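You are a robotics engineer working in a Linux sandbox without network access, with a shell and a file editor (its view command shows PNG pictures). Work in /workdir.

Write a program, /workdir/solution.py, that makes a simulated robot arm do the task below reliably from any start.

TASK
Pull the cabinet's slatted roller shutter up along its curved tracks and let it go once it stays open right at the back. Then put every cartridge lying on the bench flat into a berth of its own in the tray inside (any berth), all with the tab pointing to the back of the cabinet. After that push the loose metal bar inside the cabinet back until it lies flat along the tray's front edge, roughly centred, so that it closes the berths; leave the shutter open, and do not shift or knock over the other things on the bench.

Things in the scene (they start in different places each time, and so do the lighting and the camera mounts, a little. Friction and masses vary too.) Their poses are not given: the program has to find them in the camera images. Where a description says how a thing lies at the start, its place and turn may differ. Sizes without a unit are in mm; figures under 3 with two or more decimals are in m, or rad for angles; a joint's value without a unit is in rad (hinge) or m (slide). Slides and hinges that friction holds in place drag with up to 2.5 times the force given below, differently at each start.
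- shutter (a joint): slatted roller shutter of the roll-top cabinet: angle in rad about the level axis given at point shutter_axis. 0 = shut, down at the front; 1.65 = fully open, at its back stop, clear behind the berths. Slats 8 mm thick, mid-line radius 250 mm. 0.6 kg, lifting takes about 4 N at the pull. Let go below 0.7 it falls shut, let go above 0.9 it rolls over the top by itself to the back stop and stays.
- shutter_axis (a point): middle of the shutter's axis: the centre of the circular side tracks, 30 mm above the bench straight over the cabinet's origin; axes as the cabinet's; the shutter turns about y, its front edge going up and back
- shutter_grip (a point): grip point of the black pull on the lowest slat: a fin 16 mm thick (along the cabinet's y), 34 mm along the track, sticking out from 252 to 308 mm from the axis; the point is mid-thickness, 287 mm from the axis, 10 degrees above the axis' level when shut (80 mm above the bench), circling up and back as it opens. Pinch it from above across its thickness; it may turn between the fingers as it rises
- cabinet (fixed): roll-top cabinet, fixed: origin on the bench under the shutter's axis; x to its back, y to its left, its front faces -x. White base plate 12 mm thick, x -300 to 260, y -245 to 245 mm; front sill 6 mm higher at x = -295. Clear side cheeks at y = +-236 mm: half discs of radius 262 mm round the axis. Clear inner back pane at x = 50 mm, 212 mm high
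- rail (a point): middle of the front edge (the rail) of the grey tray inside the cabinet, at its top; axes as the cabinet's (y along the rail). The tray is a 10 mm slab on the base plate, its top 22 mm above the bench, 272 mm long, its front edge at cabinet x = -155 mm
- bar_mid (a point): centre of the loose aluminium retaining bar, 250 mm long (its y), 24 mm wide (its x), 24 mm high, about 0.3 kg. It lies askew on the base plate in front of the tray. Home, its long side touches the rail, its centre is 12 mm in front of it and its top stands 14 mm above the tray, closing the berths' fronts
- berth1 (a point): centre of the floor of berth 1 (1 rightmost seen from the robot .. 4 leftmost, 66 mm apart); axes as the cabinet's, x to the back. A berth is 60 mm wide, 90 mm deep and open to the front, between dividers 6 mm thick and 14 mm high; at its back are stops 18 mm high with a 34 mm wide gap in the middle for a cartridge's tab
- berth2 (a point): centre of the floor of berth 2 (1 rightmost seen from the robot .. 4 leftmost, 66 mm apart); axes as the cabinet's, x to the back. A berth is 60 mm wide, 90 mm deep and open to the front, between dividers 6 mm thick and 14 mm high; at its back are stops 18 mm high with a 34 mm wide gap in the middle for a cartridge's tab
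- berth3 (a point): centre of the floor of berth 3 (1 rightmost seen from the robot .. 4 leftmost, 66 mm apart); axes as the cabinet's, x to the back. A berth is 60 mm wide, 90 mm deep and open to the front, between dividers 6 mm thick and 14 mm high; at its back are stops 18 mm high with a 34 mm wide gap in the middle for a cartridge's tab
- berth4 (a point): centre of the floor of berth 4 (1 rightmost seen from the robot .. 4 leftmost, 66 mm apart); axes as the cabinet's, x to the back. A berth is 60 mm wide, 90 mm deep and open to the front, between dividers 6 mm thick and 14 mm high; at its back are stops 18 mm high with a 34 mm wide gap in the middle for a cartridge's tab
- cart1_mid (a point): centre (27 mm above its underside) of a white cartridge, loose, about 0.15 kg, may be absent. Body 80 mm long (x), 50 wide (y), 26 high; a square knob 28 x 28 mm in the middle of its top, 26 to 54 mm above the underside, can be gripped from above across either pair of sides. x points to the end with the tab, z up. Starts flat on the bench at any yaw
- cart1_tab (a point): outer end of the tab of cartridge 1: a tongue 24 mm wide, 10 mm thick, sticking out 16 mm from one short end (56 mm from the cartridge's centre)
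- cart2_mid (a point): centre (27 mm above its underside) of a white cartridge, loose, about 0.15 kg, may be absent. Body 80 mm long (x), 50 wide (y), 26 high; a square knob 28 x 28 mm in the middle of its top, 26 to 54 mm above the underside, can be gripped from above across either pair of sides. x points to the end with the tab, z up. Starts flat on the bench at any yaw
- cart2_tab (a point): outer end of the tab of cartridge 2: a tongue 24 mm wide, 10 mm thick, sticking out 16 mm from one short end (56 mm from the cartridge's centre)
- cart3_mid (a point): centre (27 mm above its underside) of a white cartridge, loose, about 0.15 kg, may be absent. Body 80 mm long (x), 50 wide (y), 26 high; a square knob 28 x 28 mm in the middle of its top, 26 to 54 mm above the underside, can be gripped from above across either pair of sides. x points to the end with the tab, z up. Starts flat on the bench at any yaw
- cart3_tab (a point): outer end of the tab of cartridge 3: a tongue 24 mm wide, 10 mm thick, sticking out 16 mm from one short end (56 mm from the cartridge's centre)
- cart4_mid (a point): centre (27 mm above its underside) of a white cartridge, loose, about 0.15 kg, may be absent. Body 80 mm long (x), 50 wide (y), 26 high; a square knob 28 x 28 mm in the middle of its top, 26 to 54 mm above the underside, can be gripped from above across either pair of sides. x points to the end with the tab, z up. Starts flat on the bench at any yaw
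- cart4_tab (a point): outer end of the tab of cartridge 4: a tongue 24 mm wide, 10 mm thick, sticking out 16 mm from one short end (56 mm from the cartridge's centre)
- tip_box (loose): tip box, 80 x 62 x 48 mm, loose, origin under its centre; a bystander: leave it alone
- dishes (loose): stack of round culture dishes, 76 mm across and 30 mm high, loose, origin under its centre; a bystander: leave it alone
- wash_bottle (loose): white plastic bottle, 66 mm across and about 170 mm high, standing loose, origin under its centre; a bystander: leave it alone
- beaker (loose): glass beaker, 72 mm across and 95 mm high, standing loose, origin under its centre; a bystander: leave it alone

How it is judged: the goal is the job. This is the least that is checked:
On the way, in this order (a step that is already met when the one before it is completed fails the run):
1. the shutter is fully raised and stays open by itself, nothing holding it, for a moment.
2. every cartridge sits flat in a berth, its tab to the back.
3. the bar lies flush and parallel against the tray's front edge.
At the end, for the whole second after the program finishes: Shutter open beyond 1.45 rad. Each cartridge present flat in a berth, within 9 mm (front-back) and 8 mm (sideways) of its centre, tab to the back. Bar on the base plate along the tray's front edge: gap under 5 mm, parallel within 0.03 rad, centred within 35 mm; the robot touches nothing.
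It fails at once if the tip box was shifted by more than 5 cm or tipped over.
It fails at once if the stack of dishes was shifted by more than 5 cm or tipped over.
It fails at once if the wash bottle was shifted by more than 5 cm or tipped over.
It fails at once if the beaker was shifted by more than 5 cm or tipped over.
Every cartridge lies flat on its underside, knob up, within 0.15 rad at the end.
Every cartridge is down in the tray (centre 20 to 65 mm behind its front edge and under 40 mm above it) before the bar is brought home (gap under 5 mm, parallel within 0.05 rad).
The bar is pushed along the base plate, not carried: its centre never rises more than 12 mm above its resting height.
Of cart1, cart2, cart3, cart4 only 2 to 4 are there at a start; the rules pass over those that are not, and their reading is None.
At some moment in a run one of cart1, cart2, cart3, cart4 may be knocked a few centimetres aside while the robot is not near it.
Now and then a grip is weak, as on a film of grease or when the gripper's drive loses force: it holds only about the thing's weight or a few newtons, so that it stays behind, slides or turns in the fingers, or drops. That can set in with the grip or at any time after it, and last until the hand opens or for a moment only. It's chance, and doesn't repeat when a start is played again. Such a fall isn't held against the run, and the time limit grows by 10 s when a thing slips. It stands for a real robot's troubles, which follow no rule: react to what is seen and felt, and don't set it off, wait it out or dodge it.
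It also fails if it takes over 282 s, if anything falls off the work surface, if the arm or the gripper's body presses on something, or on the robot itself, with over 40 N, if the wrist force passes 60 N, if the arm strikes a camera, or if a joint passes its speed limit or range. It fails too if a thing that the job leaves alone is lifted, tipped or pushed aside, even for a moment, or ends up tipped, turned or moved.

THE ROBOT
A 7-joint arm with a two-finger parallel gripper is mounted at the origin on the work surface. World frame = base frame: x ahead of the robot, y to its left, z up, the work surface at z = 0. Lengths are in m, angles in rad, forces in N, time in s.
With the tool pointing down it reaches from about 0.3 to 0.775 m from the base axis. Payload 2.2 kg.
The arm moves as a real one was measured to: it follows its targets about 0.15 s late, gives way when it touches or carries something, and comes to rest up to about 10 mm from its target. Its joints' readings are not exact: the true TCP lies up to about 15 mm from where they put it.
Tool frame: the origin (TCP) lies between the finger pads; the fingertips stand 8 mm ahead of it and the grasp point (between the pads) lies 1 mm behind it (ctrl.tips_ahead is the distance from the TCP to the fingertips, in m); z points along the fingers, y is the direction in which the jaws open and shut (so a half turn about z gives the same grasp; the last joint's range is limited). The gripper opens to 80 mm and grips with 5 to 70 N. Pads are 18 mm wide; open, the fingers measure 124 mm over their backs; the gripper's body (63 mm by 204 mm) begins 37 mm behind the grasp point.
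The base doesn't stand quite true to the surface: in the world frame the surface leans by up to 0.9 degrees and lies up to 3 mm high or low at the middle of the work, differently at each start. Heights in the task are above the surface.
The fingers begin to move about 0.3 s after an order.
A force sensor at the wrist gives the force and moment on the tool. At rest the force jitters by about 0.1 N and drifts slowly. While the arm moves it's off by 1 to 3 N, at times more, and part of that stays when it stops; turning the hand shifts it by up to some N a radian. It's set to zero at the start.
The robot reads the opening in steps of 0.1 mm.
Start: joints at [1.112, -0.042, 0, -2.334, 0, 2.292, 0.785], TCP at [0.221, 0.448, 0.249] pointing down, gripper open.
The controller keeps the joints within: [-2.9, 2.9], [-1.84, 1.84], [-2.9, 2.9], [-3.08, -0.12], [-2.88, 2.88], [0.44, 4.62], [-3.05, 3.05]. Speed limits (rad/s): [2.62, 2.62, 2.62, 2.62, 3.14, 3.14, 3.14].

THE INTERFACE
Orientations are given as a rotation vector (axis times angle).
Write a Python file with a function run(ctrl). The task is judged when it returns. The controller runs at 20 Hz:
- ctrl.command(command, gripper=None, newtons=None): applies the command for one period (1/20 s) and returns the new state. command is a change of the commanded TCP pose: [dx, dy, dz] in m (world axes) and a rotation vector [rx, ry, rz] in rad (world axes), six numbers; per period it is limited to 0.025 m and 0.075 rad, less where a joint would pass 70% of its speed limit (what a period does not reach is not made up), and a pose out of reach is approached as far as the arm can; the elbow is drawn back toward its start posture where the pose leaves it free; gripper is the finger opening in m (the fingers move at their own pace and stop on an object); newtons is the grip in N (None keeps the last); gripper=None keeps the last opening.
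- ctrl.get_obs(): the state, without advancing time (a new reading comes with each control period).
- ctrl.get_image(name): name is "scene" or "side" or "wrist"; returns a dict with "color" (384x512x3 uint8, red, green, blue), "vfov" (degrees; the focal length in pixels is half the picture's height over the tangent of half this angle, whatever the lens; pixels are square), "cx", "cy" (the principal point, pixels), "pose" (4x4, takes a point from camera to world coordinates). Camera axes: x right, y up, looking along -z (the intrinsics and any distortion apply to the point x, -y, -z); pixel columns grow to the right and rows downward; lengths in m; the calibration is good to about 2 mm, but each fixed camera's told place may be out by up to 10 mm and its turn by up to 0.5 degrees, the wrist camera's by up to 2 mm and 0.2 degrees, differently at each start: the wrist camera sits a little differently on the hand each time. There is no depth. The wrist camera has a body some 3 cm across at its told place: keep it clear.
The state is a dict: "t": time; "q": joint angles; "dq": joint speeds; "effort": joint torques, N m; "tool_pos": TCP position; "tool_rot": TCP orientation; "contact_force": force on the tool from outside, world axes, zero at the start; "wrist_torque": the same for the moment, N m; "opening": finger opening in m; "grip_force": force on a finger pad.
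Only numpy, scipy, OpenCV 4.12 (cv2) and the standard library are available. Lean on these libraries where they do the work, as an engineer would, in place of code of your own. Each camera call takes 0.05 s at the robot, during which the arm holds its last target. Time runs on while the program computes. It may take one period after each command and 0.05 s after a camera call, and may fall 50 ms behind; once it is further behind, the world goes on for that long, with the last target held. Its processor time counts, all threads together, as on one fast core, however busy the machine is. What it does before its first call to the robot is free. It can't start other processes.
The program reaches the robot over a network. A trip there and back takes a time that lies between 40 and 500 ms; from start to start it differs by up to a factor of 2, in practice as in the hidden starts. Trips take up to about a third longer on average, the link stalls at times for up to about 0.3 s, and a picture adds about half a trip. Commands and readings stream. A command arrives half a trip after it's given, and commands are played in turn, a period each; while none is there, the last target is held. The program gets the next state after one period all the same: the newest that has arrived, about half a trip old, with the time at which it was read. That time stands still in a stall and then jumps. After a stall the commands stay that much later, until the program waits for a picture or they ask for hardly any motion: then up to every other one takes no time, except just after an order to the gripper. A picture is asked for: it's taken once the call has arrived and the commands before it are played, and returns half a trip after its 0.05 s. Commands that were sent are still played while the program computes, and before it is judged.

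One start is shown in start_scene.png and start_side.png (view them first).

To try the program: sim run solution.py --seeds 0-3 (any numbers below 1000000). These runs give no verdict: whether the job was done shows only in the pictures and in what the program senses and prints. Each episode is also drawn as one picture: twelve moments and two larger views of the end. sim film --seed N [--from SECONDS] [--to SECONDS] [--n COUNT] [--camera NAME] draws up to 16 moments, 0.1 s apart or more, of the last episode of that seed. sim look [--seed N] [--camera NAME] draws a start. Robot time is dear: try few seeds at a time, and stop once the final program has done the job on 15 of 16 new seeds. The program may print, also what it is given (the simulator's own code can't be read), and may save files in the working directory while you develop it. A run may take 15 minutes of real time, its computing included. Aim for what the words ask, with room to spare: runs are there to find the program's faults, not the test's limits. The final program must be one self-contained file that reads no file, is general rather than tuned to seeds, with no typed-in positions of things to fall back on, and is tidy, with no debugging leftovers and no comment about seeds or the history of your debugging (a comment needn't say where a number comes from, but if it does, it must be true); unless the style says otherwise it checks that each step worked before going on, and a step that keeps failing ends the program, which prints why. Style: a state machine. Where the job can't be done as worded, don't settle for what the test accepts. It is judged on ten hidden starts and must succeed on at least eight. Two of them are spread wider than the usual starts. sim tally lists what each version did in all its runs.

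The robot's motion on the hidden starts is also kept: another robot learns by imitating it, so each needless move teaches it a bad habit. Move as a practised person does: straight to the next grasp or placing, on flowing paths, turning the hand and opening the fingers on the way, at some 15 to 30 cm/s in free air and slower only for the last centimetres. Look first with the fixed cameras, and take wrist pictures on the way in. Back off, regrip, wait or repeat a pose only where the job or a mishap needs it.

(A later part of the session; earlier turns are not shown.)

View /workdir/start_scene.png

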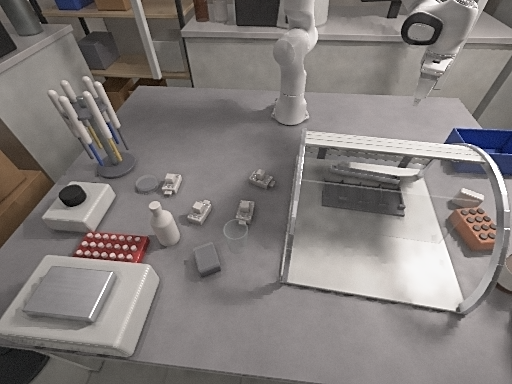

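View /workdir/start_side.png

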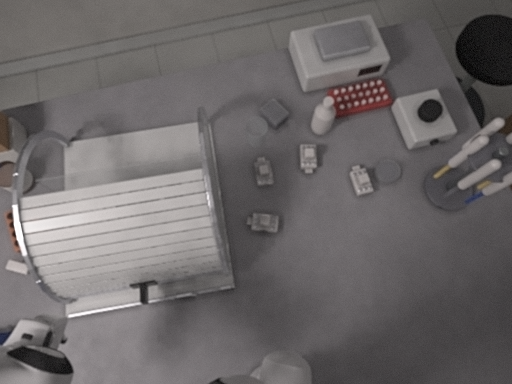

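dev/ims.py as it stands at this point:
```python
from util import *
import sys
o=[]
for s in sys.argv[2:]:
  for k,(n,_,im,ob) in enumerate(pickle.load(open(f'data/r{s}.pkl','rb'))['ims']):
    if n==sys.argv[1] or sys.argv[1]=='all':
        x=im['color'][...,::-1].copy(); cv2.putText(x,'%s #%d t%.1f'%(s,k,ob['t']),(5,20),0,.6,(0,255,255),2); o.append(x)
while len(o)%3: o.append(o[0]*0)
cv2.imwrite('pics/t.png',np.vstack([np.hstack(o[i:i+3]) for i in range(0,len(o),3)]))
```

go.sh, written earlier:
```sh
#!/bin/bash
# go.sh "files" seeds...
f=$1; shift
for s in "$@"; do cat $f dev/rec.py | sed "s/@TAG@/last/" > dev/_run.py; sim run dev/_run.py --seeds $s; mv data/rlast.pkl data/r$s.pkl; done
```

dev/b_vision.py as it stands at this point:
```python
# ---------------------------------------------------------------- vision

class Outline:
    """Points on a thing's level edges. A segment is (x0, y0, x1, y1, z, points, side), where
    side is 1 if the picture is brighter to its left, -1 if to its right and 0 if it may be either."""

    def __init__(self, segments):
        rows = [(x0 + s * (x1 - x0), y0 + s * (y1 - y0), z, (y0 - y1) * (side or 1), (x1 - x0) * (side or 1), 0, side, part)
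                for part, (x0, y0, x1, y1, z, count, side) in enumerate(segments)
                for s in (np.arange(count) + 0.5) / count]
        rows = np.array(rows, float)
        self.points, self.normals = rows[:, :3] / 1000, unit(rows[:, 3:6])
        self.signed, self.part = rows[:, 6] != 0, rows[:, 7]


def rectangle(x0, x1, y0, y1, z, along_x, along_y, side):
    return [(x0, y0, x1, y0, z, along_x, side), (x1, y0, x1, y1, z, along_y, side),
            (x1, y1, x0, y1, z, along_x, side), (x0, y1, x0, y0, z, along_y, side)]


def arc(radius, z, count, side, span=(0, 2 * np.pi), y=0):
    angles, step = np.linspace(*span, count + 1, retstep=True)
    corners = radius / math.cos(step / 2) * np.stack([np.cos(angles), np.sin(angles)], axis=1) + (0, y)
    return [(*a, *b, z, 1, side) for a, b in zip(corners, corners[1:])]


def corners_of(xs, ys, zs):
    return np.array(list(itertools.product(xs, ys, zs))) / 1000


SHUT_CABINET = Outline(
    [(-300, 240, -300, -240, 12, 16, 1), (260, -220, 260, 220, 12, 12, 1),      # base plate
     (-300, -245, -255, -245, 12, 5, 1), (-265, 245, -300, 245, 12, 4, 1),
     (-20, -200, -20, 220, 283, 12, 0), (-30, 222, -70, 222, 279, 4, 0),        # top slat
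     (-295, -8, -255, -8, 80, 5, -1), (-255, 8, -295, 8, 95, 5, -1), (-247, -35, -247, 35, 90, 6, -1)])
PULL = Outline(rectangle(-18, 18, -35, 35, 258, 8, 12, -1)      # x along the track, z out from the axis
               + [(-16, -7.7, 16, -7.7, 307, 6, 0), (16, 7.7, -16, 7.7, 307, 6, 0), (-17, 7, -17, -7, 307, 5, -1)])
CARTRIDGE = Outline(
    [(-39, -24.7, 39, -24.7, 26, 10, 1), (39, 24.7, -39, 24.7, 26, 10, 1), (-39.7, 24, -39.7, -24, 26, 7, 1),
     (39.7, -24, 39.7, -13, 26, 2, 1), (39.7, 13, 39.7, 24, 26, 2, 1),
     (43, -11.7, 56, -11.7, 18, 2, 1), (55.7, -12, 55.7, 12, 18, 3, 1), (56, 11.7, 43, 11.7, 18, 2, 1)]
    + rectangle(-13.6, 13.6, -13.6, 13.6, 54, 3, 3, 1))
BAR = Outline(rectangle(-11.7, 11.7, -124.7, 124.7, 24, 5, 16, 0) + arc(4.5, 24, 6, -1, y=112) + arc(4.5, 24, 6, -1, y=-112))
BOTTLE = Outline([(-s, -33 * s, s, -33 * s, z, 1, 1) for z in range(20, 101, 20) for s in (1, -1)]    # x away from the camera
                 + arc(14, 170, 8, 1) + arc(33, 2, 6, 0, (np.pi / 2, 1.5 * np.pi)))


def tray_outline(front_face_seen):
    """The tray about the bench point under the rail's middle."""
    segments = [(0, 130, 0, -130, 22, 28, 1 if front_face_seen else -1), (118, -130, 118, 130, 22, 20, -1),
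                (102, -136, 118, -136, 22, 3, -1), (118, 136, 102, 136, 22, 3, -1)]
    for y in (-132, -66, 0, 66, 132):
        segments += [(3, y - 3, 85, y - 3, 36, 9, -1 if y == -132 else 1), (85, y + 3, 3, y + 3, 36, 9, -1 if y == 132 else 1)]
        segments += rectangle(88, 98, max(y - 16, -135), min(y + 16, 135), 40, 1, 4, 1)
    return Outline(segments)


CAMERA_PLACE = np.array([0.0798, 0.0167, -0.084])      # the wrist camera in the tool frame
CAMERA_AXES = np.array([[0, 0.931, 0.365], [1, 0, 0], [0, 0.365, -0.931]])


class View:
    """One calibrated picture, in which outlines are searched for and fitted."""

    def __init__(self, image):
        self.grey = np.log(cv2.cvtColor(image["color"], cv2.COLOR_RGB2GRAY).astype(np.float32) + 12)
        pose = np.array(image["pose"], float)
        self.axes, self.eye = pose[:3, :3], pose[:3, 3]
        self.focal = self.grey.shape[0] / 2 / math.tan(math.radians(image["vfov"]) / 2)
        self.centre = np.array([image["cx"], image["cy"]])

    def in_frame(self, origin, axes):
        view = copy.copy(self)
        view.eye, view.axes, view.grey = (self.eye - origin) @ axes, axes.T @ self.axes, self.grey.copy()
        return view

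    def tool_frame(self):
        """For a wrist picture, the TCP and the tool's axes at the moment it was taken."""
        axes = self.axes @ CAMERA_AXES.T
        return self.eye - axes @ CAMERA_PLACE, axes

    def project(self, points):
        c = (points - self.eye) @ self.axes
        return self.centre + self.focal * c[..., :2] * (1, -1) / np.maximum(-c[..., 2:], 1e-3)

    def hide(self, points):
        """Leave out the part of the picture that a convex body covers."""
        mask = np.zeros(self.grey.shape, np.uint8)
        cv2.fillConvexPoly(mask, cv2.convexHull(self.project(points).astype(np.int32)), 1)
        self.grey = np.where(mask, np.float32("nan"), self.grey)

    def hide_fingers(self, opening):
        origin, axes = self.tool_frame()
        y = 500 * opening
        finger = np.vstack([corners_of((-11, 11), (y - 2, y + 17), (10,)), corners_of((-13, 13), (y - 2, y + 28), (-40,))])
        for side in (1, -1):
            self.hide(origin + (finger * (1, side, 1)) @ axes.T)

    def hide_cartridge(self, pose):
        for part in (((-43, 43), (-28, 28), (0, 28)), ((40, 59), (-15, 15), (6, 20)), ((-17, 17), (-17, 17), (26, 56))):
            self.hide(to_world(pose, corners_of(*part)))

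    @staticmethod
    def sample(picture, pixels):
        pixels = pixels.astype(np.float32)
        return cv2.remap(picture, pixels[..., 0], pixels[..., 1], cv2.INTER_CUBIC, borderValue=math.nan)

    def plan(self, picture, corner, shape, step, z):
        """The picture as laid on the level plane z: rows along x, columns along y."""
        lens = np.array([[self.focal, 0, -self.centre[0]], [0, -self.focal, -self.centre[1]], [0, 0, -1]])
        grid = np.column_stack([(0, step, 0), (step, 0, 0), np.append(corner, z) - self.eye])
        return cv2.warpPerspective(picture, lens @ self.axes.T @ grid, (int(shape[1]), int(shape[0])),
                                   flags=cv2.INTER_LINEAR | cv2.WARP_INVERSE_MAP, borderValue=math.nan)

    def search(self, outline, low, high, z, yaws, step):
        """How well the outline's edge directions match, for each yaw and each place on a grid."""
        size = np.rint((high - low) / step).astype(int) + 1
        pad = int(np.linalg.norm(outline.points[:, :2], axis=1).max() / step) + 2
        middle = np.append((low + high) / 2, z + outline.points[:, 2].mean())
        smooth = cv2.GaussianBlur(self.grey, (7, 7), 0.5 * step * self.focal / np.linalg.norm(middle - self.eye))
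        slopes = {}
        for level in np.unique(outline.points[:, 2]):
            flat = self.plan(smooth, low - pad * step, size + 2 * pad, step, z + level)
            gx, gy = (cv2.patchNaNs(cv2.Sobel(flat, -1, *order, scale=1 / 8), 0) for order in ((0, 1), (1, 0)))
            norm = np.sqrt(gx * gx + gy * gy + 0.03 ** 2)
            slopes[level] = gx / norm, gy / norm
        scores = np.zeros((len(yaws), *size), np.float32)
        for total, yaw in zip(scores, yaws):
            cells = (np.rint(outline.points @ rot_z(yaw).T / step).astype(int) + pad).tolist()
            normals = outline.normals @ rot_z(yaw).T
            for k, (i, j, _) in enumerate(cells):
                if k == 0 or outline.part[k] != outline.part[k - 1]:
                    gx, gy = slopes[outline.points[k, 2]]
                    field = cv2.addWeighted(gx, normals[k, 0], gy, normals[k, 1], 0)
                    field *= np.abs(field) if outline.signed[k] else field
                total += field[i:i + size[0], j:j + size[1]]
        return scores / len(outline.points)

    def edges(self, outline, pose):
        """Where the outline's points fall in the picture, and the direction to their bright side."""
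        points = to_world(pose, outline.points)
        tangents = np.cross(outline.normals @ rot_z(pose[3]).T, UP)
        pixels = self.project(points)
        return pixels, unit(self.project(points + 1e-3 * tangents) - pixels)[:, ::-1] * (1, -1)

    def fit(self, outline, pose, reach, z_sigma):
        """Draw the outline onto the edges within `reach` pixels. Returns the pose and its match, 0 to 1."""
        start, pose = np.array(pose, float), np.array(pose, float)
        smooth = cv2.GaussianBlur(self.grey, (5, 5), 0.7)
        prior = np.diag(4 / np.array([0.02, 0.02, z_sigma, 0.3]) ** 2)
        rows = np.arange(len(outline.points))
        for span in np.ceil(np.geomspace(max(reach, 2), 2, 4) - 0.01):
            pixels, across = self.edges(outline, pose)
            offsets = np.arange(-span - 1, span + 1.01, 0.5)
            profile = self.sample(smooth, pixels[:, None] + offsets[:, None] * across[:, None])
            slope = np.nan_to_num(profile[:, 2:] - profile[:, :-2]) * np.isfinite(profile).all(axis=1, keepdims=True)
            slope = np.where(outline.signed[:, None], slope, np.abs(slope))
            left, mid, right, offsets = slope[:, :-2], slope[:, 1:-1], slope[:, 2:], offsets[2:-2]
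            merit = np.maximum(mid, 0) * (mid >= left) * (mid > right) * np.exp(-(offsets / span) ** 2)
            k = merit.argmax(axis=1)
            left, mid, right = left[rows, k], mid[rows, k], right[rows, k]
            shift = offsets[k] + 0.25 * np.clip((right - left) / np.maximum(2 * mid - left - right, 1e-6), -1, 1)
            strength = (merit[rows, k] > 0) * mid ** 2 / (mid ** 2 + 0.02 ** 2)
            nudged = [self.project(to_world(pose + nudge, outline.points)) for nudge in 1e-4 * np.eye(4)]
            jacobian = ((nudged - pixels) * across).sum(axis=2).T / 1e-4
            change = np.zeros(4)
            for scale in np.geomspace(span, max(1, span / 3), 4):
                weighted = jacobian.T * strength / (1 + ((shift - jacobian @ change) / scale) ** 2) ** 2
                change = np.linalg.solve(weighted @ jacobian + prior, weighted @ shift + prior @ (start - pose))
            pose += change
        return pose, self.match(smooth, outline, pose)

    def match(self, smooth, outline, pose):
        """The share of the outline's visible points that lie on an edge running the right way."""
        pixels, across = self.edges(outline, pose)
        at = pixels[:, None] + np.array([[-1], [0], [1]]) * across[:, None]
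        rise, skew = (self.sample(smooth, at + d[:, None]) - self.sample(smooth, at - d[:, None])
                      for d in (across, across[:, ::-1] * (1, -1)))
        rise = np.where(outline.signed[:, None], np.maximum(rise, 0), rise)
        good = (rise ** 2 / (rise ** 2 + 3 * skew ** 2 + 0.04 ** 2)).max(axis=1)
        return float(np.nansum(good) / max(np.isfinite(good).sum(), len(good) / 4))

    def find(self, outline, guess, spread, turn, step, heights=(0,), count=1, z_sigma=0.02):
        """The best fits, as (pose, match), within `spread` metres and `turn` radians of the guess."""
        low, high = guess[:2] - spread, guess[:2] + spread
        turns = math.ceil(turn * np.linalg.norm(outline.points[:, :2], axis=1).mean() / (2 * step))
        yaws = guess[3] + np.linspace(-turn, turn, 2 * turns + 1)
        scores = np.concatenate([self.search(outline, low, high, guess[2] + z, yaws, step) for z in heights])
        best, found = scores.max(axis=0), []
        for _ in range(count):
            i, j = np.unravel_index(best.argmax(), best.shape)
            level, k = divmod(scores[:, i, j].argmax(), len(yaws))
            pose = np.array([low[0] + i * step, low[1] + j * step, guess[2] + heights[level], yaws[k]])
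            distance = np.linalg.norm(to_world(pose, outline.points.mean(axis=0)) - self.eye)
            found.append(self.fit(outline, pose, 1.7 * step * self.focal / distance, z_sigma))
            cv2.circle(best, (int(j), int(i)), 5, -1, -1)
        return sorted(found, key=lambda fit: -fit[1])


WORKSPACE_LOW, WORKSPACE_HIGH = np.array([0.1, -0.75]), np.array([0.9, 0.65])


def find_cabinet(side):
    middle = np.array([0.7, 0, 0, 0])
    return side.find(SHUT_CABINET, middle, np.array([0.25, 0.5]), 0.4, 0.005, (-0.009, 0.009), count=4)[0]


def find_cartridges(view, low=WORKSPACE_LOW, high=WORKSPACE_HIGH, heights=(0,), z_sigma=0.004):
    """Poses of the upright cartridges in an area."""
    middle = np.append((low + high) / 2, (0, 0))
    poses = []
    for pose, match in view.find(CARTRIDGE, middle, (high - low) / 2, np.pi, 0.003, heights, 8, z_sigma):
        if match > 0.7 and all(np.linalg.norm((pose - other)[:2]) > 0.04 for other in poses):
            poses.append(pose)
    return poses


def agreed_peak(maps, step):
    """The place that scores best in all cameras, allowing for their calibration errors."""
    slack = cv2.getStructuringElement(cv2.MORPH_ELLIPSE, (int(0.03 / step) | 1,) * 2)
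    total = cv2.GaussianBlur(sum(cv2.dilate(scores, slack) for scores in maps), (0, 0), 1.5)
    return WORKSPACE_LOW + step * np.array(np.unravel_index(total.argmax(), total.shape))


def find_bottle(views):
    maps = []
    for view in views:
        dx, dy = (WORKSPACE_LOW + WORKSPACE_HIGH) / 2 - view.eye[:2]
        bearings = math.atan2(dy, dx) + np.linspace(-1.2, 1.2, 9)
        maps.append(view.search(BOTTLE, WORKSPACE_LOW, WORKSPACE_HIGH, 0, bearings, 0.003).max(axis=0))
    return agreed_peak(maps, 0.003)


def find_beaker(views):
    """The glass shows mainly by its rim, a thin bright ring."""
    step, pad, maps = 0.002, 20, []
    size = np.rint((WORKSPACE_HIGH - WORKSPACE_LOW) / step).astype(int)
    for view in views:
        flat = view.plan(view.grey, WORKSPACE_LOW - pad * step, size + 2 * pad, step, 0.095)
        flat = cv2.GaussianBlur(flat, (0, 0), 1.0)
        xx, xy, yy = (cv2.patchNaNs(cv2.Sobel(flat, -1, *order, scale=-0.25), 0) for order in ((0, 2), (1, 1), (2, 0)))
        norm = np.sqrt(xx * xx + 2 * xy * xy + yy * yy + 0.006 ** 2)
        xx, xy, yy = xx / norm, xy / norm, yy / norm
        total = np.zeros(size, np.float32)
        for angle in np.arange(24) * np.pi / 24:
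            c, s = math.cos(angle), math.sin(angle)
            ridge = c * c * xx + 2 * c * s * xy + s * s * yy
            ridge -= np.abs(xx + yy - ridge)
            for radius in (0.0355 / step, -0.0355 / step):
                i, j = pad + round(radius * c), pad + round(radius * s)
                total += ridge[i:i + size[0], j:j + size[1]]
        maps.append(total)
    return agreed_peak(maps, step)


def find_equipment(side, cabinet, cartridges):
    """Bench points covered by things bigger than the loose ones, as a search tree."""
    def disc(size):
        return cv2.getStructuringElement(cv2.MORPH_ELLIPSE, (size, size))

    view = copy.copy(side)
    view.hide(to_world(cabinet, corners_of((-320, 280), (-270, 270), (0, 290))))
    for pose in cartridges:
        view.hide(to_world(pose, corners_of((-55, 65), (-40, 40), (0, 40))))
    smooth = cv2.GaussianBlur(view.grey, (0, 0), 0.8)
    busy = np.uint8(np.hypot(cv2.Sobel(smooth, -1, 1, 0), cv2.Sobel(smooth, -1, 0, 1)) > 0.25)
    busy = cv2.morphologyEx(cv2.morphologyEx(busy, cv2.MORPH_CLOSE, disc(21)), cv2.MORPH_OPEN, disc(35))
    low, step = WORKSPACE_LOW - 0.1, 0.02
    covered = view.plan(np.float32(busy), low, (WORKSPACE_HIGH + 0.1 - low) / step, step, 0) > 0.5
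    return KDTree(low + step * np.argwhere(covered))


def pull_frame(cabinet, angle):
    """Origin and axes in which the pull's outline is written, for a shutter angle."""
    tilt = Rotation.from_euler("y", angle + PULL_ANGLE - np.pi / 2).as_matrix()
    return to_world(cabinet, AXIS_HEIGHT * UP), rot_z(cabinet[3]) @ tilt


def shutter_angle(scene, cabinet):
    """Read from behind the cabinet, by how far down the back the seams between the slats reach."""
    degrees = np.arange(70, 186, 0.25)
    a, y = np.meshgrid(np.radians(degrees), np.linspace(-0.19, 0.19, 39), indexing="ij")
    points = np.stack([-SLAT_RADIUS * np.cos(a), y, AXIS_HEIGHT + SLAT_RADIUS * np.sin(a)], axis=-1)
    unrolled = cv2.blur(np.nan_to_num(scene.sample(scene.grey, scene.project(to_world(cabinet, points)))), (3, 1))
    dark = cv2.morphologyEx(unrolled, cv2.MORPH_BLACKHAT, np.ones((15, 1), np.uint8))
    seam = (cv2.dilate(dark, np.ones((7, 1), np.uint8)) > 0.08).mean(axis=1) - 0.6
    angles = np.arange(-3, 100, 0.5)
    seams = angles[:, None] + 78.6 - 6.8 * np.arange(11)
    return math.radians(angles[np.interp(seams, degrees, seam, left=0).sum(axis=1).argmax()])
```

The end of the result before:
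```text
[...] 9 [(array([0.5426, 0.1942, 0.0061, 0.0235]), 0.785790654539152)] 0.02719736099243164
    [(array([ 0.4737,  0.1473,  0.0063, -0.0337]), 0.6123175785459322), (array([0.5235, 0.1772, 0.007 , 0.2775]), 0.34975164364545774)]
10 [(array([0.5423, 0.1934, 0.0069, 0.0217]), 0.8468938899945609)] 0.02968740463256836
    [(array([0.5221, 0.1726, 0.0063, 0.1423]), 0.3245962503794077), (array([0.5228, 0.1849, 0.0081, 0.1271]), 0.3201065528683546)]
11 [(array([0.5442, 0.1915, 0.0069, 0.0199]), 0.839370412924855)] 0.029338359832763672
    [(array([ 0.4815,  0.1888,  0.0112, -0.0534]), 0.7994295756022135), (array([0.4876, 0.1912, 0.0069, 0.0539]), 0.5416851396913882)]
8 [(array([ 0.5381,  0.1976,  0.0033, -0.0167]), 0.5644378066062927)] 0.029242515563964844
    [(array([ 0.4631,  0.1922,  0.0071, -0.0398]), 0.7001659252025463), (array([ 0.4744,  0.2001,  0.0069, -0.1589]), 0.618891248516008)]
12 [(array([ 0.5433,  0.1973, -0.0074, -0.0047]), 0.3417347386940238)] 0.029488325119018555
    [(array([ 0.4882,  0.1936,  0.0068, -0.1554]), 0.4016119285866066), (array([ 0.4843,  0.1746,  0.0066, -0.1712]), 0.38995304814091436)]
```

```bash
cd /workdir; python3 - <<'E'
s=open('dev/b_vision.py').read()
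a=s.index('def find_beaker'); b=s.index('def find_equipment')
s=s[:a]+'''def find_beaker(views):
    """The glass shows mainly by its rim, a thin ring that is brighter than what lies to either side."""
    step, pad, maps = 0.002, 24, []
    size = np.rint((WORKSPACE_HIGH - WORKSPACE_LOW) / step).astype(int)
    for view in views:
        flat = view.plan(view.grey, WORKSPACE_LOW - pad * step, size + 2 * pad, step, 0.095)
        flat = cv2.patchNaNs(cv2.GaussianBlur(flat, (0, 0), 0.9), 0)
        total = np.zeros(size, np.float32)
        for angle in np.arange(24) * np.pi / 24:
            radial = np.array([math.cos(angle), math.sin(angle)])
            beside = np.rint(2.5 * radial).astype(int)
            ridge = flat - np.maximum(np.roll(flat, beside, (0, 1)), np.roll(flat, -beside, (0, 1)))
            ridge = np.clip(ridge, -0.01, 0.02)
            for i, j in pad + np.rint(np.outer((1, -1), radial) * 0.0355 / step).astype(int):
                total += ridge[i:i + size[0], j:j + size[1]]
        maps.append(total)
    return agreed_peak(maps, step)


'''+s[b:]
s=s.replace('match > 0.7 and','match > 0.75 and')
open('dev/b_vision.py','w').write(s)
E
python3 dev/t7.py | head -24 | cut -c75-
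cat > dev/d_task.py <<'E'
# ---------------------------------------------------------------- the job

class GiveUp(Exception):
    """A step keeps failing."""


class Job:
    """The state machine: each state acts, checks the outcome and returns the next state."""

    def __init__(self, ctrl):
        self.arm = Arm(ctrl)
        self.failures = Counter()
        self.room = None
        self.camera_shift = np.zeros(3)     # from the side camera's coordinates to the arm's
        self.shutter = 0.0
        self.total = 0                      # how many cartridges there are
        self.loose = []                     # poses of those still to be berthed
        self.filled = set()                 # indices of the berths in use
        self.cartridge = None               # the one being moved, ...
        self.grasp = None                   # ... the hand's pose in its frame ...
        self.berth = None                   # ... and where it goes
        self.path = None
        self.bar = None                     # pose in the cabinet's frame

    @property
    def cabinet(self):
        return self.room.cabinet

    def retry(self, reason, state, limit=4):
        self.failures[reason] += 1
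        if self.failures[reason] > limit:
            raise GiveUp(reason)
        print(f"{self.arm.obs['t']:.1f} s: {reason}; trying again")
        return state

    def side_view(self):
        return self.arm.look("side").in_frame(-self.camera_shift, np.eye(3))

    def wrist_view(self):
        view = self.arm.look("wrist")
        view.hide_fingers(self.arm.obs["opening"])
        return view

    def travel(self, goal):
        """Go to a pose with an empty hand, first rising out from among things if it is low."""
        lift = max(0.0, self.cabinet[2] + 0.095 - self.arm.target[2])
        self.arm.follow(self.room.route(self.arm.target, goal, lift))

    def let_go(self, width):
        if not self.arm.wait(lambda: self.arm.obs["opening"] > width + 0.003, 3.0):
            raise GiveUp("the fingers do not open")

    def grip(self, width):
        """Wait for the closing fingers to stop; True if they hold something of this width."""
        arm = self.arm
        arm.wait(lambda: arm.obs["opening"] < width - 0.005 or
                 (arm.obs["opening"] < width + 0.002 and arm.obs["grip_force"] > 10), 1.2)
        return arm.holds(width)

    # -- shutter

    def survey(self):
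        side, scene = self.arm.look("side"), self.arm.look("scene")
        cabinet, match = find_cabinet(side)
        cartridges = find_cartridges(side)
        if match < 0.6 or not cartridges:
            return self.retry("the cabinet and the cartridges are not both seen", self.survey)
        posts = [(*find_bottle((side, scene)), 0.036, 0.175), (*find_beaker((side, scene)), 0.039, 0.097)]
        self.room = Surroundings(cabinet, posts, find_equipment(side, cabinet, cartridges))
        self.total = len(cartridges)
        print('DBG cab', cabinet, match, posts, self.total)
        return self.grip_pull

    def hand_on_pull(self, angle):
        """The camera is turned away from the shutter, and the hand leans more as it reaches further."""
        origin, axes = pull_frame(self.cabinet, angle)
        return np.array([*(origin + PULL_RADIUS * axes[:, 2]), self.cabinet[3] + np.pi, -0.2 - 0.15 * angle])

    def grip_pull(self):
        arm = self.arm
        arm.set_jaws(JAWS_READY)
        hover = backed_off(self.hand_on_pull(self.shutter), HOVER + 0.01)
        x, _, z = to_local(self.cabinet, arm.target[:3])
        above = math.atan2(z - AXIS_HEIGHT, -x) - PULL_ANGLE if x > -0.3 and self.failures else 0
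        around = [backed_off(self.hand_on_pull(a), HOVER) for a in np.arange(above - 0.4, self.shutter, -0.1)]
        arm.follow([arm.target, *around, hover])
        origin, axes = pull_frame(self.cabinet, self.shutter)
        view = self.wrist_view().in_frame(origin, axes)
        offset, match = view.find(PULL, np.zeros(4), 0.045, 0, 0.0015, np.linspace(-0.024, 0.024, 7), count=2)[0]
        print('DBG pull', offset, match)
        if match < 0.55:
            return self.retry("the wrist camera does not see the pull", self.check_shutter)
        if self.shutter:
            self.shutter += offset[0] / SLAT_RADIUS
        else:
            self.cabinet[:3] += axes @ offset[:3]
            self.camera_shift += axes @ offset[:3] * (1, 1, 0)
        goal = self.hand_on_pull(self.shutter)
        arm.zero_force()
        if not arm.descend(goal, hand_axes(goal)[:, 2], 0.035, 0.008, 12):
            return self.retry("the fingers met something above the pull", self.grip_pull)
        arm.set_jaws(0, 25)
        if not self.grip(PULL_WIDTH):
            return self.retry("the fingers missed the pull", self.check_shutter)
        return self.raise_shutter

    def raise_shutter(self):
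        """Lead the pull round to just short of its stop, giving way to forces across the track."""
        arm = self.arm
        track = np.array([self.hand_on_pull(angle) for angle in np.linspace(self.shutter, 1.62, 80)])
        track = track[np.linalg.norm(wrist_centre(track) - SHOULDER, axis=1) < WRIST_REACH]
        axis, sideways = to_world(self.cabinet, AXIS_HEIGHT * UP), rot_z(self.cabinet[3])[:, 1]
        give = np.zeros(2)
        for target in timed(track, 0.2, 0.4):
            across = np.array([unit(target[:3] - axis), sideways])
            load = across @ arm.force
            give = np.clip(give + 0.0008 * PERIOD * (load - np.clip(load, -3, 3)), -0.015, 0.015)
            arm.step(moved(target, give @ across), trim=0)
            if not arm.holds(PULL_WIDTH):
                return self.retry("the pull slipped out of the fingers", self.check_shutter)
            if np.linalg.norm(arm.force) > 32:
                arm.follow([arm.target, arm.hand], trim=0)
                return self.retry("the shutter resists", self.check_shutter)
        arm.set_jaws(JAWS_READY)
        arm.step(trim=0)
        self.loose = find_cartridges(self.side_view())
        self.let_go(PULL_WIDTH)
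        if shutter_angle(arm.look("scene"), self.cabinet) < 1.2:
            return self.retry("the shutter is not at the back", self.check_shutter)
        return self.choose

    def check_shutter(self):
        """After a mishap: get clear of the pull and see where the shutter comes to rest."""
        arm = self.arm
        arm.set_jaws(JAWS_READY)
        self.let_go(PULL_WIDTH)
        outward = arm.target[:3] - to_world(self.cabinet, AXIS_HEIGHT * UP)
        arm.follow([arm.target, moved(arm.target, max(0.0, 0.34 - np.linalg.norm(outward)) * unit(outward))])
        for _ in range(8):
            angle = shutter_angle(arm.look("scene"), self.cabinet)
            if not 0.45 < angle < 1.2:
                break
        print('DBG shutter', angle)
        if angle >= 1.2:
            self.loose = find_cartridges(self.side_view())
            return self.choose
        self.shutter = 0.0 if angle <= 0.45 else 0.8     # between its ends it can rest only where it balances
        return self.grip_pull

    # -- cartridges

    def berth_pose(self, index):
        return np.append(to_world(self.cabinet, BERTHS[index]), self.cabinet[3])

    def hand_for(self, cartridge, grasp):
        return np.array([*to_world(cartridge, grasp[:3]), cartridge[3] + grasp[3], grasp[4]])

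    def best_transfer(self, cartridges):
        """Pick the cartridge, the side and lean of the grasp and the berth, for little travel and good clearance."""
        def strain(hands):
            raised = hands + np.append(HOVER * UP, (0, 0))
            last_joint = np.arctan2(hands[:, 1], hands[:, 0]) + np.pi / 4 - hands[:, 3]
            return (2 * np.maximum(self.room.strain(hands), self.room.strain(raised))
                    + 20 * np.maximum(np.abs(last_joint) + np.abs(hands[:, 4]) - 2.55, 0))

        now = self.arm.target
        grasps = [np.array([0, 0, KNOB_GRIP_HEIGHT, quarter * np.pi / 2, lean])
                  for quarter in (-1, 0, 1, 2) for lean in (0, -0.15, 0.15, -0.3, 0.3, -0.45, 0.45)]
        sources = [np.append(pose[:3], wrap(pose[3]) + turn) for pose in cartridges for turn in (-2 * np.pi, 0, 2 * np.pi)]
        berths = [index for index in range(len(BERTHS)) if index not in self.filled]
        picks = np.array([self.hand_for(pose, grasp) for pose in sources for grasp in grasps])
        places = np.array([self.hand_for(self.berth_pose(index), grasp) for index in berths for grasp in grasps])
        pick_cost = (strain(picks) + self.room.crowding(picks) + 0.5 * np.abs(picks[:, 4])
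                     + 0.03 * (picks[:, 3] - now[3]) ** 2 + 0.3 * np.linalg.norm(picks[:, :2], axis=1))
        pick_cost = pick_cost.reshape(len(sources), 1, -1) + 0.03 * (np.array(sources)[:, 3, None, None] - self.cabinet[3]) ** 2
        place_cost = strain(places).reshape(len(berths), -1) + 0.3 * BERTHS[berths, 1:2]
        cost = pick_cost + place_cost
        source, berth, grasp = np.unravel_index(cost.argmin(), cost.shape)
        self.cartridge, self.berth, self.grasp = sources[source], berths[berth], grasps[grasp]
        print('DBG choice', self.cartridge, self.berth, self.grasp[3:], cost.min(), self.room.clearance(self.hand_for(self.cartridge, self.grasp)))

    def choose(self):
        if not self.loose:
            if len(self.filled) >= self.total:
                return self.inspect
            return self.retry("a cartridge is not seen lying upright", self.look_around)
        if len(self.filled) == len(BERTHS):
            return self.inspect
        self.best_transfer(self.loose)
        return self.pick

    def look_around(self):
        """Take the arm out of the side camera's way, to the side on which it is not."""
        arm = self.arm
        bearing = -0.9 if arm.target[1] > 0 else 0.9
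        arm.set_jaws(JAWS_READY)
        self.travel(np.array([*(rot_z(bearing) @ (0.38, 0, 0.3)), np.clip(arm.target[3], bearing - 1.5, bearing + 3), 0]))
        view = self.side_view()
        self.loose = []
        self.note_cartridges(find_cartridges(view, heights=(0, PLATE_TOP, TRAY_TOP + 0.005)))
        return self.choose

    def note_cartridges(self, poses):
        """Sort freshly seen cartridges into berthed and loose ones."""
        for pose in poses:
            offsets = to_local(self.cabinet, pose[:3]) - BERTHS
            index = int(np.abs(offsets[:, 1]).argmin())
            self.loose = [other for other in self.loose if np.linalg.norm((other - pose)[:2]) > 0.045]
            if np.abs(offsets[index, :2]).max() < 0.02 and abs(wrap(pose[3] - self.cabinet[3])) < 0.2:
                self.filled.add(index)
            else:
                self.loose.append(pose)

    def pick(self):
        arm = self.arm
        arm.set_jaws(JAWS_READY)
        self.travel(moved(self.hand_for(self.cartridge, self.grasp), HOVER * UP))
        view = self.wrist_view()
        pose, match = view.find(CARTRIDGE, self.cartridge, 0.025, 0.15, 0.002, (-0.01, 0, 0.01))[0]
        print('DBG cart', pose - self.cartridge, match)
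        if match < 0.65:
            near = self.cartridge[:2]
            self.loose = []
            self.note_cartridges(find_cartridges(view, near - 0.1, near + 0.1, (self.cartridge[2],), 0.02))
            return self.retry("the cartridge is not where it was", self.choose, limit=6)
        self.loose = [other for other in self.loose if np.linalg.norm((other - self.cartridge)[:2]) > 0.01]
        self.cartridge = pose
        goal = self.hand_for(pose, self.grasp)
        arm.zero_force()
        if not arm.descend(goal, -UP, 0.026, 0.005, 10):
            return self.retry("the fingers met something above the knob", self.pick)
        arm.set_jaws(0, 40)
        arm.wait(lambda: False, 0.15, trim=1.0)
        self.side_view()
        self.path = self.room.route(goal, moved(self.hand_for(self.berth_pose(self.berth), self.grasp), HOVER * UP), 0.05, True)
        ok = self.grip(KNOB_WIDTH)
        print('DBG grip', arm.hand - goal, arm.obs['opening'], arm.obs['grip_force'], arm.force)
        if not ok:
            arm.set_jaws(JAWS_READY)
            self.let_go(JAWS_READY - 0.006)
            return self.retry("the fingers missed the knob", self.pick)
        return self.carry

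    def carry(self):
        if not self.arm.follow(self.path, stop=lambda: not self.arm.holds(KNOB_WIDTH)):
            return self.retry("the cartridge slipped out of the fingers", self.recover, limit=6)
        return self.seat

    def recover(self):
        """Find the lost cartridge, under the hand if possible."""
        arm = self.arm
        lost = arm.hand[:2]
        arm.set_jaws(JAWS_READY)
        arm.follow([arm.target, moved(arm.target, max(0.0, self.cabinet[2] + 0.13 - arm.target[2]) * UP)])
        self.let_go(KNOB_WIDTH)
        levels = self.cabinet[2] + np.array([0, PLATE_TOP, TRAY_TOP + 0.005])
        self.loose = []
        self.note_cartridges(find_cartridges(self.wrist_view(), lost - 0.12, lost + 0.12, levels, 0.02))
        if not self.loose:
            self.note_cartridges(find_cartridges(self.side_view()))
        return self.choose

    def refit_tray(self, view):
        """Correct the cabinet's pose from a wrist picture of the tray; False if the tray is not made out."""
        view = copy.copy(view)
        for index in self.filled:
            view.hide_cartridge(self.berth_pose(index))
        rail = np.append(to_world(self.cabinet, (RAIL_X, 0, 0)), self.cabinet[3])
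        outline = tray_outline(to_local(rail, view.eye)[0] < -0.015)
        pose, match = view.find(outline, rail, 0.021, 0.025, 0.0015, (-0.008, 0, 0.008), count=2, z_sigma=0.01)[0]
        print('DBG tray', pose, pose - rail, match)
        if match > 0.45:
            self.room.cabinet = np.append(to_world(pose, (-RAIL_X, 0, 0)), pose[3])
        return match > 0.45

    def seat(self):
        """See the tray and the held cartridge in one picture, then lower the one into the other."""
        arm = self.arm
        view = self.wrist_view()
        tcp, axes = view.tool_frame()
        yaw = arm.target[3] + wrap(math.atan2(axes[0, 1], -axes[1, 1]) - arm.target[3])
        expected = np.append(tcp - rot_z(yaw - self.grasp[3]) @ self.grasp[:3], yaw - self.grasp[3])
        held, match = view.find(CARTRIDGE, expected, 0.01, 0.04, 0.001, z_sigma=0.003)[0]
        print('DBG held', to_local(expected, held[:3]), held[3] - expected[3], match)
        if match > 0.6:
            self.grasp = np.array([*to_local(held, tcp), yaw - held[3], self.grasp[4]])
        view.hide_cartridge(held if match > 0.6 else expected)
        if not self.refit_tray(view):
            return self.retry("the wrist camera does not see the tray", self.seat)
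        goal = self.hand_for(self.berth_pose(self.berth), self.grasp)
        arm.zero_force()
        if arm.descend(goal, -UP, 0.024, 0.0025, 7):
            for _ in range(16):
                if arm.force[2] > 2.5:
                    break
                arm.step(moved(arm.target, -0.012 * PERIOD * UP), trim=(1, 1, 0, 1, 1, 1))
        print('DBG seat', arm.hand - goal, arm.force)
        if not arm.holds(KNOB_WIDTH):
            return self.retry("the cartridge slipped out of the fingers", self.recover, limit=6)
        if arm.hand[2] > goal[2] + 0.008:
            arm.follow([arm.target, moved(goal, HOVER * UP)])
            return self.retry("the cartridge does not go down into its berth", self.seat)
        arm.set_jaws(JAWS_READY - 0.004)
        arm.step(trim=0)
        self.filled.add(self.berth)
        self.loose = []
        self.note_cartridges(find_cartridges(self.side_view()))
        self.let_go(KNOB_WIDTH)
        return self.choose

    # -- bar

    def over_bar(self):
        """A pose from which the wrist camera sees the berths and the bar, with the jaws along the bar."""
        turned = self.arm.target[3] - self.cabinet[3] > 2.0
        return np.array([*to_world(self.cabinet, (-0.16 if turned else -0.19, 0, 0.19)), self.cabinet[3] + np.pi * turned, 0])

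    def inspect(self):
        arm = self.arm
        self.travel(self.over_bar())
        arm.set_jaws(0.08)
        view = self.wrist_view()
        self.refit_tray(view)
        for index in self.filled:
            pose, match = view.find(CARTRIDGE, self.berth_pose(index), 0.012, 0.1, 0.002)[0]
            print('DBG placed', index, to_local(self.berth_pose(index), pose[:3]), pose[3] - self.cabinet[3], match)
        guess = np.append(to_world(self.cabinet, (-0.22, 0, PLATE_TOP)), self.cabinet[3])
        self.bar, match = view.find(BAR, guess, np.array([0.05, 0.07]), 0.35, 0.002, count=3, z_sigma=0.002)[0]
        print('DBG bar', to_local(self.cabinet, self.bar[:3]), self.bar[3] - self.cabinet[3], match)
        return self.push_bar

    def push_bar(self):
        arm = self.arm
        back = rot_z(self.cabinet[3])[:, 0]
        x, y, _ = to_local(self.cabinet, self.bar[:3])
        home_x = RAIL_X - BAR_WIDTH / 2
        steer = 0.4 * max(home_x - x, 0)
        home = np.append(to_world(self.cabinet, (home_x, y - np.clip(y, -steer, steer), PLATE_TOP)), self.cabinet[3])
        touch = np.array([-BAR_WIDTH / 2 - 0.009, 0, 0.019, np.pi * round((arm.target[3] - self.cabinet[3]) / np.pi), 0])
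        self.bar[2] = home[2]
        contact, end = self.hand_for(self.bar, touch), self.hand_for(home, touch)
        start = moved(contact, -0.016 * back)
        arm.zero_force()
        if not arm.descend(start, -UP, 0.025, 0.007, 10):
            return self.retry("the fingers met something in front of the bar", self.inspect)
        def pressed():
            return -arm.force @ back > 12
        if arm.follow([start, contact, moved(end, -0.006 * back)], 0.08, stop=pressed, trim=(0, 0, 1, 1, 1, 1)):
            arm.follow([arm.target, moved(end, 0.025 * back)], 0.02, stop=pressed, trim=0)
        print('DBG pushed', arm.hand - end, arm.force)
        clear = moved(arm.hand, -0.012 * back)
        arm.follow([arm.target, clear, moved(clear, 0.13 * UP)], trim=0)
        view = self.wrist_view()
        self.refit_tray(view)
        self.bar, match = view.find(BAR, home, np.array([0.02, 0.05]), 0.1, 0.002, count=3, z_sigma=0.002)[0]
        print('DBG bar', to_local(self.cabinet, self.bar[:3]), self.bar[3] - self.cabinet[3], match)


def run(ctrl):
    np.set_printoptions(precision=4, suppress=True, linewidth=200, legacy='1.25')  # DBG
    state = Job(ctrl).survey
    try:
        while state:
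            state = state()
    except GiveUp as reason:
        print(f"Stopped: {reason}")
    else:
        print("Done: the shutter is open, the cartridges are berthed and the bar is home")
E
echo 'dev/go.sh "dev/a_head.py dev/b_vision.py dev/c_motion.py dev/d_task.py" "$@"' > dev/r.sh; chmod +x dev/r.sh; dev/r.sh 3;  python3 dev/ims.py wrist 3
```

View /workdir/pics/t.png

```text
97 -0.321] 1.54/0.83 [ 0.786 -0.204] 0.69/0.30 711 0.06 [0.1  0.17 0.09 0.06 0.01]
36 -0.324] 1.56/0.91 [ 0.8   -0.494] 0.29/0.25 550 0.17 [0.07 0.14 0.1  0.06 0.01]
24 -0.336] 1.71/0.98 [ 0.812 -0.214] 0.43/0.33 569 0.08 [0.07 0.14 0.09 0.06 0.01]
48 -0.354] 1.63/0.81 [ 0.758 -0.16 ] 0.40/0.27 595 -0.04 [0.06 0.14 0.09 0.06 0.01]
27 -0.327] 1.32/0.96 [ 0.794 -0.484] 0.31/0.19 580 0.08 [0.07 0.15 0.09 0.06 0.01]
24 -0.348] 1.64/0.95 [ 0.778 -0.192] 0.58/0.30 543 0.00 [0.06 0.14 0.1  0.06 0.01]
63 -0.36 ] 1.48/0.94 [0.782 0.608] 0.66/0.46 547 0.12 [0.07 0.14 0.09 0.06 0.01]
09 -0.369] 1.56/0.77 [ 0.816 -0.504] 0.26/0.23 550 -0.03 [0.06 0.14 0.09 0.06 0.01]
82 -0.405] 1.23/0.92 [0.686 0.648] 0.14/0.13 582 0.20 [0.07 0.14 0.09 0.06 0.01]
45 -0.357] 1.62/0.92 [ 0.778 -0.17 ] 0.52/0.25 561 -0.05 [0.07 0.15 0.1  0.06 0.01]
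694 -0.387] 1.53/0.98 [ 0.798 -0.472] 0.29/0.26 531 0.18 [0.07 0.14 0.1  0.06 0.01]
709 -0.363] 1.30/0.91 [ 0.488 -0.324] 0.23/0.20 584 -0.03 [0.07 0.16 0.1  0.06 0.01]
73 -0.33] 1.13/0.88 [ 0.794 -0.166] 0.26/0.23 680 0.17 [0.07 0.15 0.1  0.06 0.01]
763 -0.321] 1.61/0.97 [ 0.748 -0.184] 0.36/0.27 553 0.14 [0.07 0.16 0.1  0.06 0.01]
7   -0.369] 1.26/0.90 [ 0.82 -0.5 ] 0.24/0.20 529 -0.05 [0.07 0.15 0.1  0.08 0.01]
694 -0.357] 1.26/0.90 [0.776 0.602] 0.41/0.27 640 -0.02 [0.09 0.18 0.12 0.08 0.01]
736 -0.351] 1.18/0.88 [ 0.808 -0.214] 0.33/0.30 760 0.16 [0.1  0.21 0.13 0.07 0.01]
742 -0.366] 1.56/0.90 [ 0.752 -0.168] 0.46/0.22 519 0.16 [0.09 0.19 0.12 0.07 0.01]
751 -0.303] 1.55/0.90 [0.764 0.618] 0.49/0.27 619 0.21 [0.08 0.19 0.12 0.07 0.01]
691 -0.375] 1.18/0.97 [0.776 0.608] 0.41/0.35 599 0.06 [0.08 0.17 0.09 0.06 0.01]
721 -0.378] 1.35/0.97 [ 0.504 -0.42 ] 0.25/0.24 576 -0.05 [0.07 0.14 0.11 0.07 0.01]
721 -0.348] 1.38/0.82 [ 0.792 -0.474] 0.33/0.22 704 -0.05 [0.08 0.2  0.12 0.07 0.01]
697 -0.345] 1.62/0.85 [ 0.814 -0.232] 0.40/0.25 590 -0.05 [0.09 0.16 0.1  0.07 0.01]
691 -0.351] 1.35/0.91 [ 0.792 -0.486] 0.35/0.22 591 -0.03 [0.07 0.15 0.1  0.06 0.01]
seed 3: ran (65.38 s, 1.43 s of it while the program computed)
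  peaks (forces smoothed over 0.04 s; joint_speed as a share of its limit): {'wrist_N': 16.0, 'joint_speed': 0.46}
  printed:
    DBG cab [ 0.6925  0.1987 -0.0053  0.0162] 0.7862461477086164 [(0.748, -0.354, 0.036, 0.175), (0.756, -0.16000000000000003, 0.039, 0.097)] 4
    DBG pull [0.0089 0.0034 0.0005 0.0001] 0.8904620899873621
    DBG choice [ 0.508  -0.3009  0.0003 -0.3504] 1 [3.1416 0.    ] 0.17529589040441945 0.09524448049068451
    DBG cart [-0.0004 -0.01    0.0043  0.0204] 0.8841373443603515
    DBG grip [ 0.0028 -0.0002  0.002  -0.0055 -0.0081] 0.027809999999999998 39.92466151714325 [-0.0225  0.0226 -0.1525]
    DBG held [-0.01   -0.0001 -0.0002] -0.001992582996067069 0.4268731673558553
    DBG tray [0.5408 0.1928 0.0056 0.0248] [ 0.0023 -0.0068  0.002   0.0087] 0.70664990234375
    DBG seat [ 0.0031 -0.0007  0.0043  0.0008 -0.0081] [-1.7045 -0.7831  5.2793]
    DBG choice [ 0.4257 -0.3742  0.0003 -1.9588] 2 [3.1416 0.    ] 0.4160277424496375 0.17022709381580353
    DBG cart [ 0.0004 -0.0116  0.0002  0.0145] 0.8910290332550698
    DBG grip [ 0.0027 -0.0007  0.0023 -0.0119  0.0088] 0.027809999999999998 39.855040311813354 [-0.8775 -0.5547  1.0151]
    DBG held [-0.0074  0.0044 -0.0007] -0.005427570309595749 0.4445697021484375
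    DBG tray [0.5418 0.1937 0.0056 0.0241] [ 0.001   0.001  -0.     -0.0008] 0.6597037179129465
    DBG seat [ 0.0012 -0.0004  0.0027  0.0065 -0.0038] [-6.9536  0.5301 15.2054]
    DBG choice [ 0.5822 -0.2431  0.0003  2.7148] 0 [0. 0.] 0.5798887070115754 0.030508397340774533
    DBG cart [-0.0001 -0.0083  0.0068 -0.0035] 0.8926148223876953
    DBG grip [ 0.0028 -0.0003  0.0018 -0.001  -0.0047] 0.027809999999999998 39.953429102897644 [ 0.0581  0.1672 -0.1367]
    DBG held [ 0.0036  0.0009 -0.0017] -0.0165675768598064 0.6605097452799479
    DBG tray [0.543  0.1925 0.0051 0.0124] [ 0.0012 -0.0012 -0.0004 -0.0117] 0.5682665705680847
    DBG seat [-0.0027 -0.0009  0.0046  0.0003 -0.0005] [-3.0692 -0.6696 10.0676]
    DBG choice [ 0.4408 -0.1954  0.0002 -3.2141] 3 [1.5708 0.15  ] 0.6459192379151051 0.05121515524387359
    DBG cart [ 0.0018 -0.0103  0.0013  0.005 ] 0.8154511260986328
    DBG grip [ 0.0023 -0.0013  0.0016  0.0016  0.0065] 0.027809999999999998 39.700732827186584 [-0.5233  0.5382  0.5829]
    DBG held [-0.001  -0.0018 -0.0003] 0.00897776322998208 0.7486555311414931
    DBG tray [0.5454 0.1943 0.0057 0.0243] [0.0024 0.0018 0.0006 0.0119] 0.6618196368217468
    DBG seat [ 0.0009  0.0004  0.0055  0.0017 -0.0008] [-7.4258 -0.7442 12.0677]
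    DBG tray [ 0.5322  0.1816 -0.0001  0.0114] [-0.0132 -0.0127 -0.0058 -0.013 ] 0.6001373991674307
    DBG placed 0 [0.0117 0.0106 0.0067] 0.011201479016120347 0.8245777130126953
    DBG placed 1 [0.011  0.0037 0.0037] 0.003210176882704717 0.47063461303710935
    DBG placed 2 [0.0136 0.0103 0.0144] 0.019258298944228883 0.765057605245839
    DBG placed 3 [0.0137 0.01   0.0079] 0.029254813343355064 0.8767052544487848
    DBG bar [-0.2051  0.0095  0.0141] -0.06077348587346598 0.8253420370596426
    DBG pushed [ 0.0077  0.0016 -0.0013  0.0074 -0.0267] [-12.2957  -0.9552   4.273 ]
    DBG tray [ 0.5111  0.1897 -0.0071  0.0357] [-0.0211  0.0081 -0.007   0.0244] 0.1998094916343689
    DBG bar [-0.1651  0.0046  0.0143] 0.010941078760927274 0.9166492179588035
    Done: the shutter is open, the cartridges are berthed and the bar is home
seed 3 drawn, picture: /workdir/pics/film_28_3.png
1 run
```

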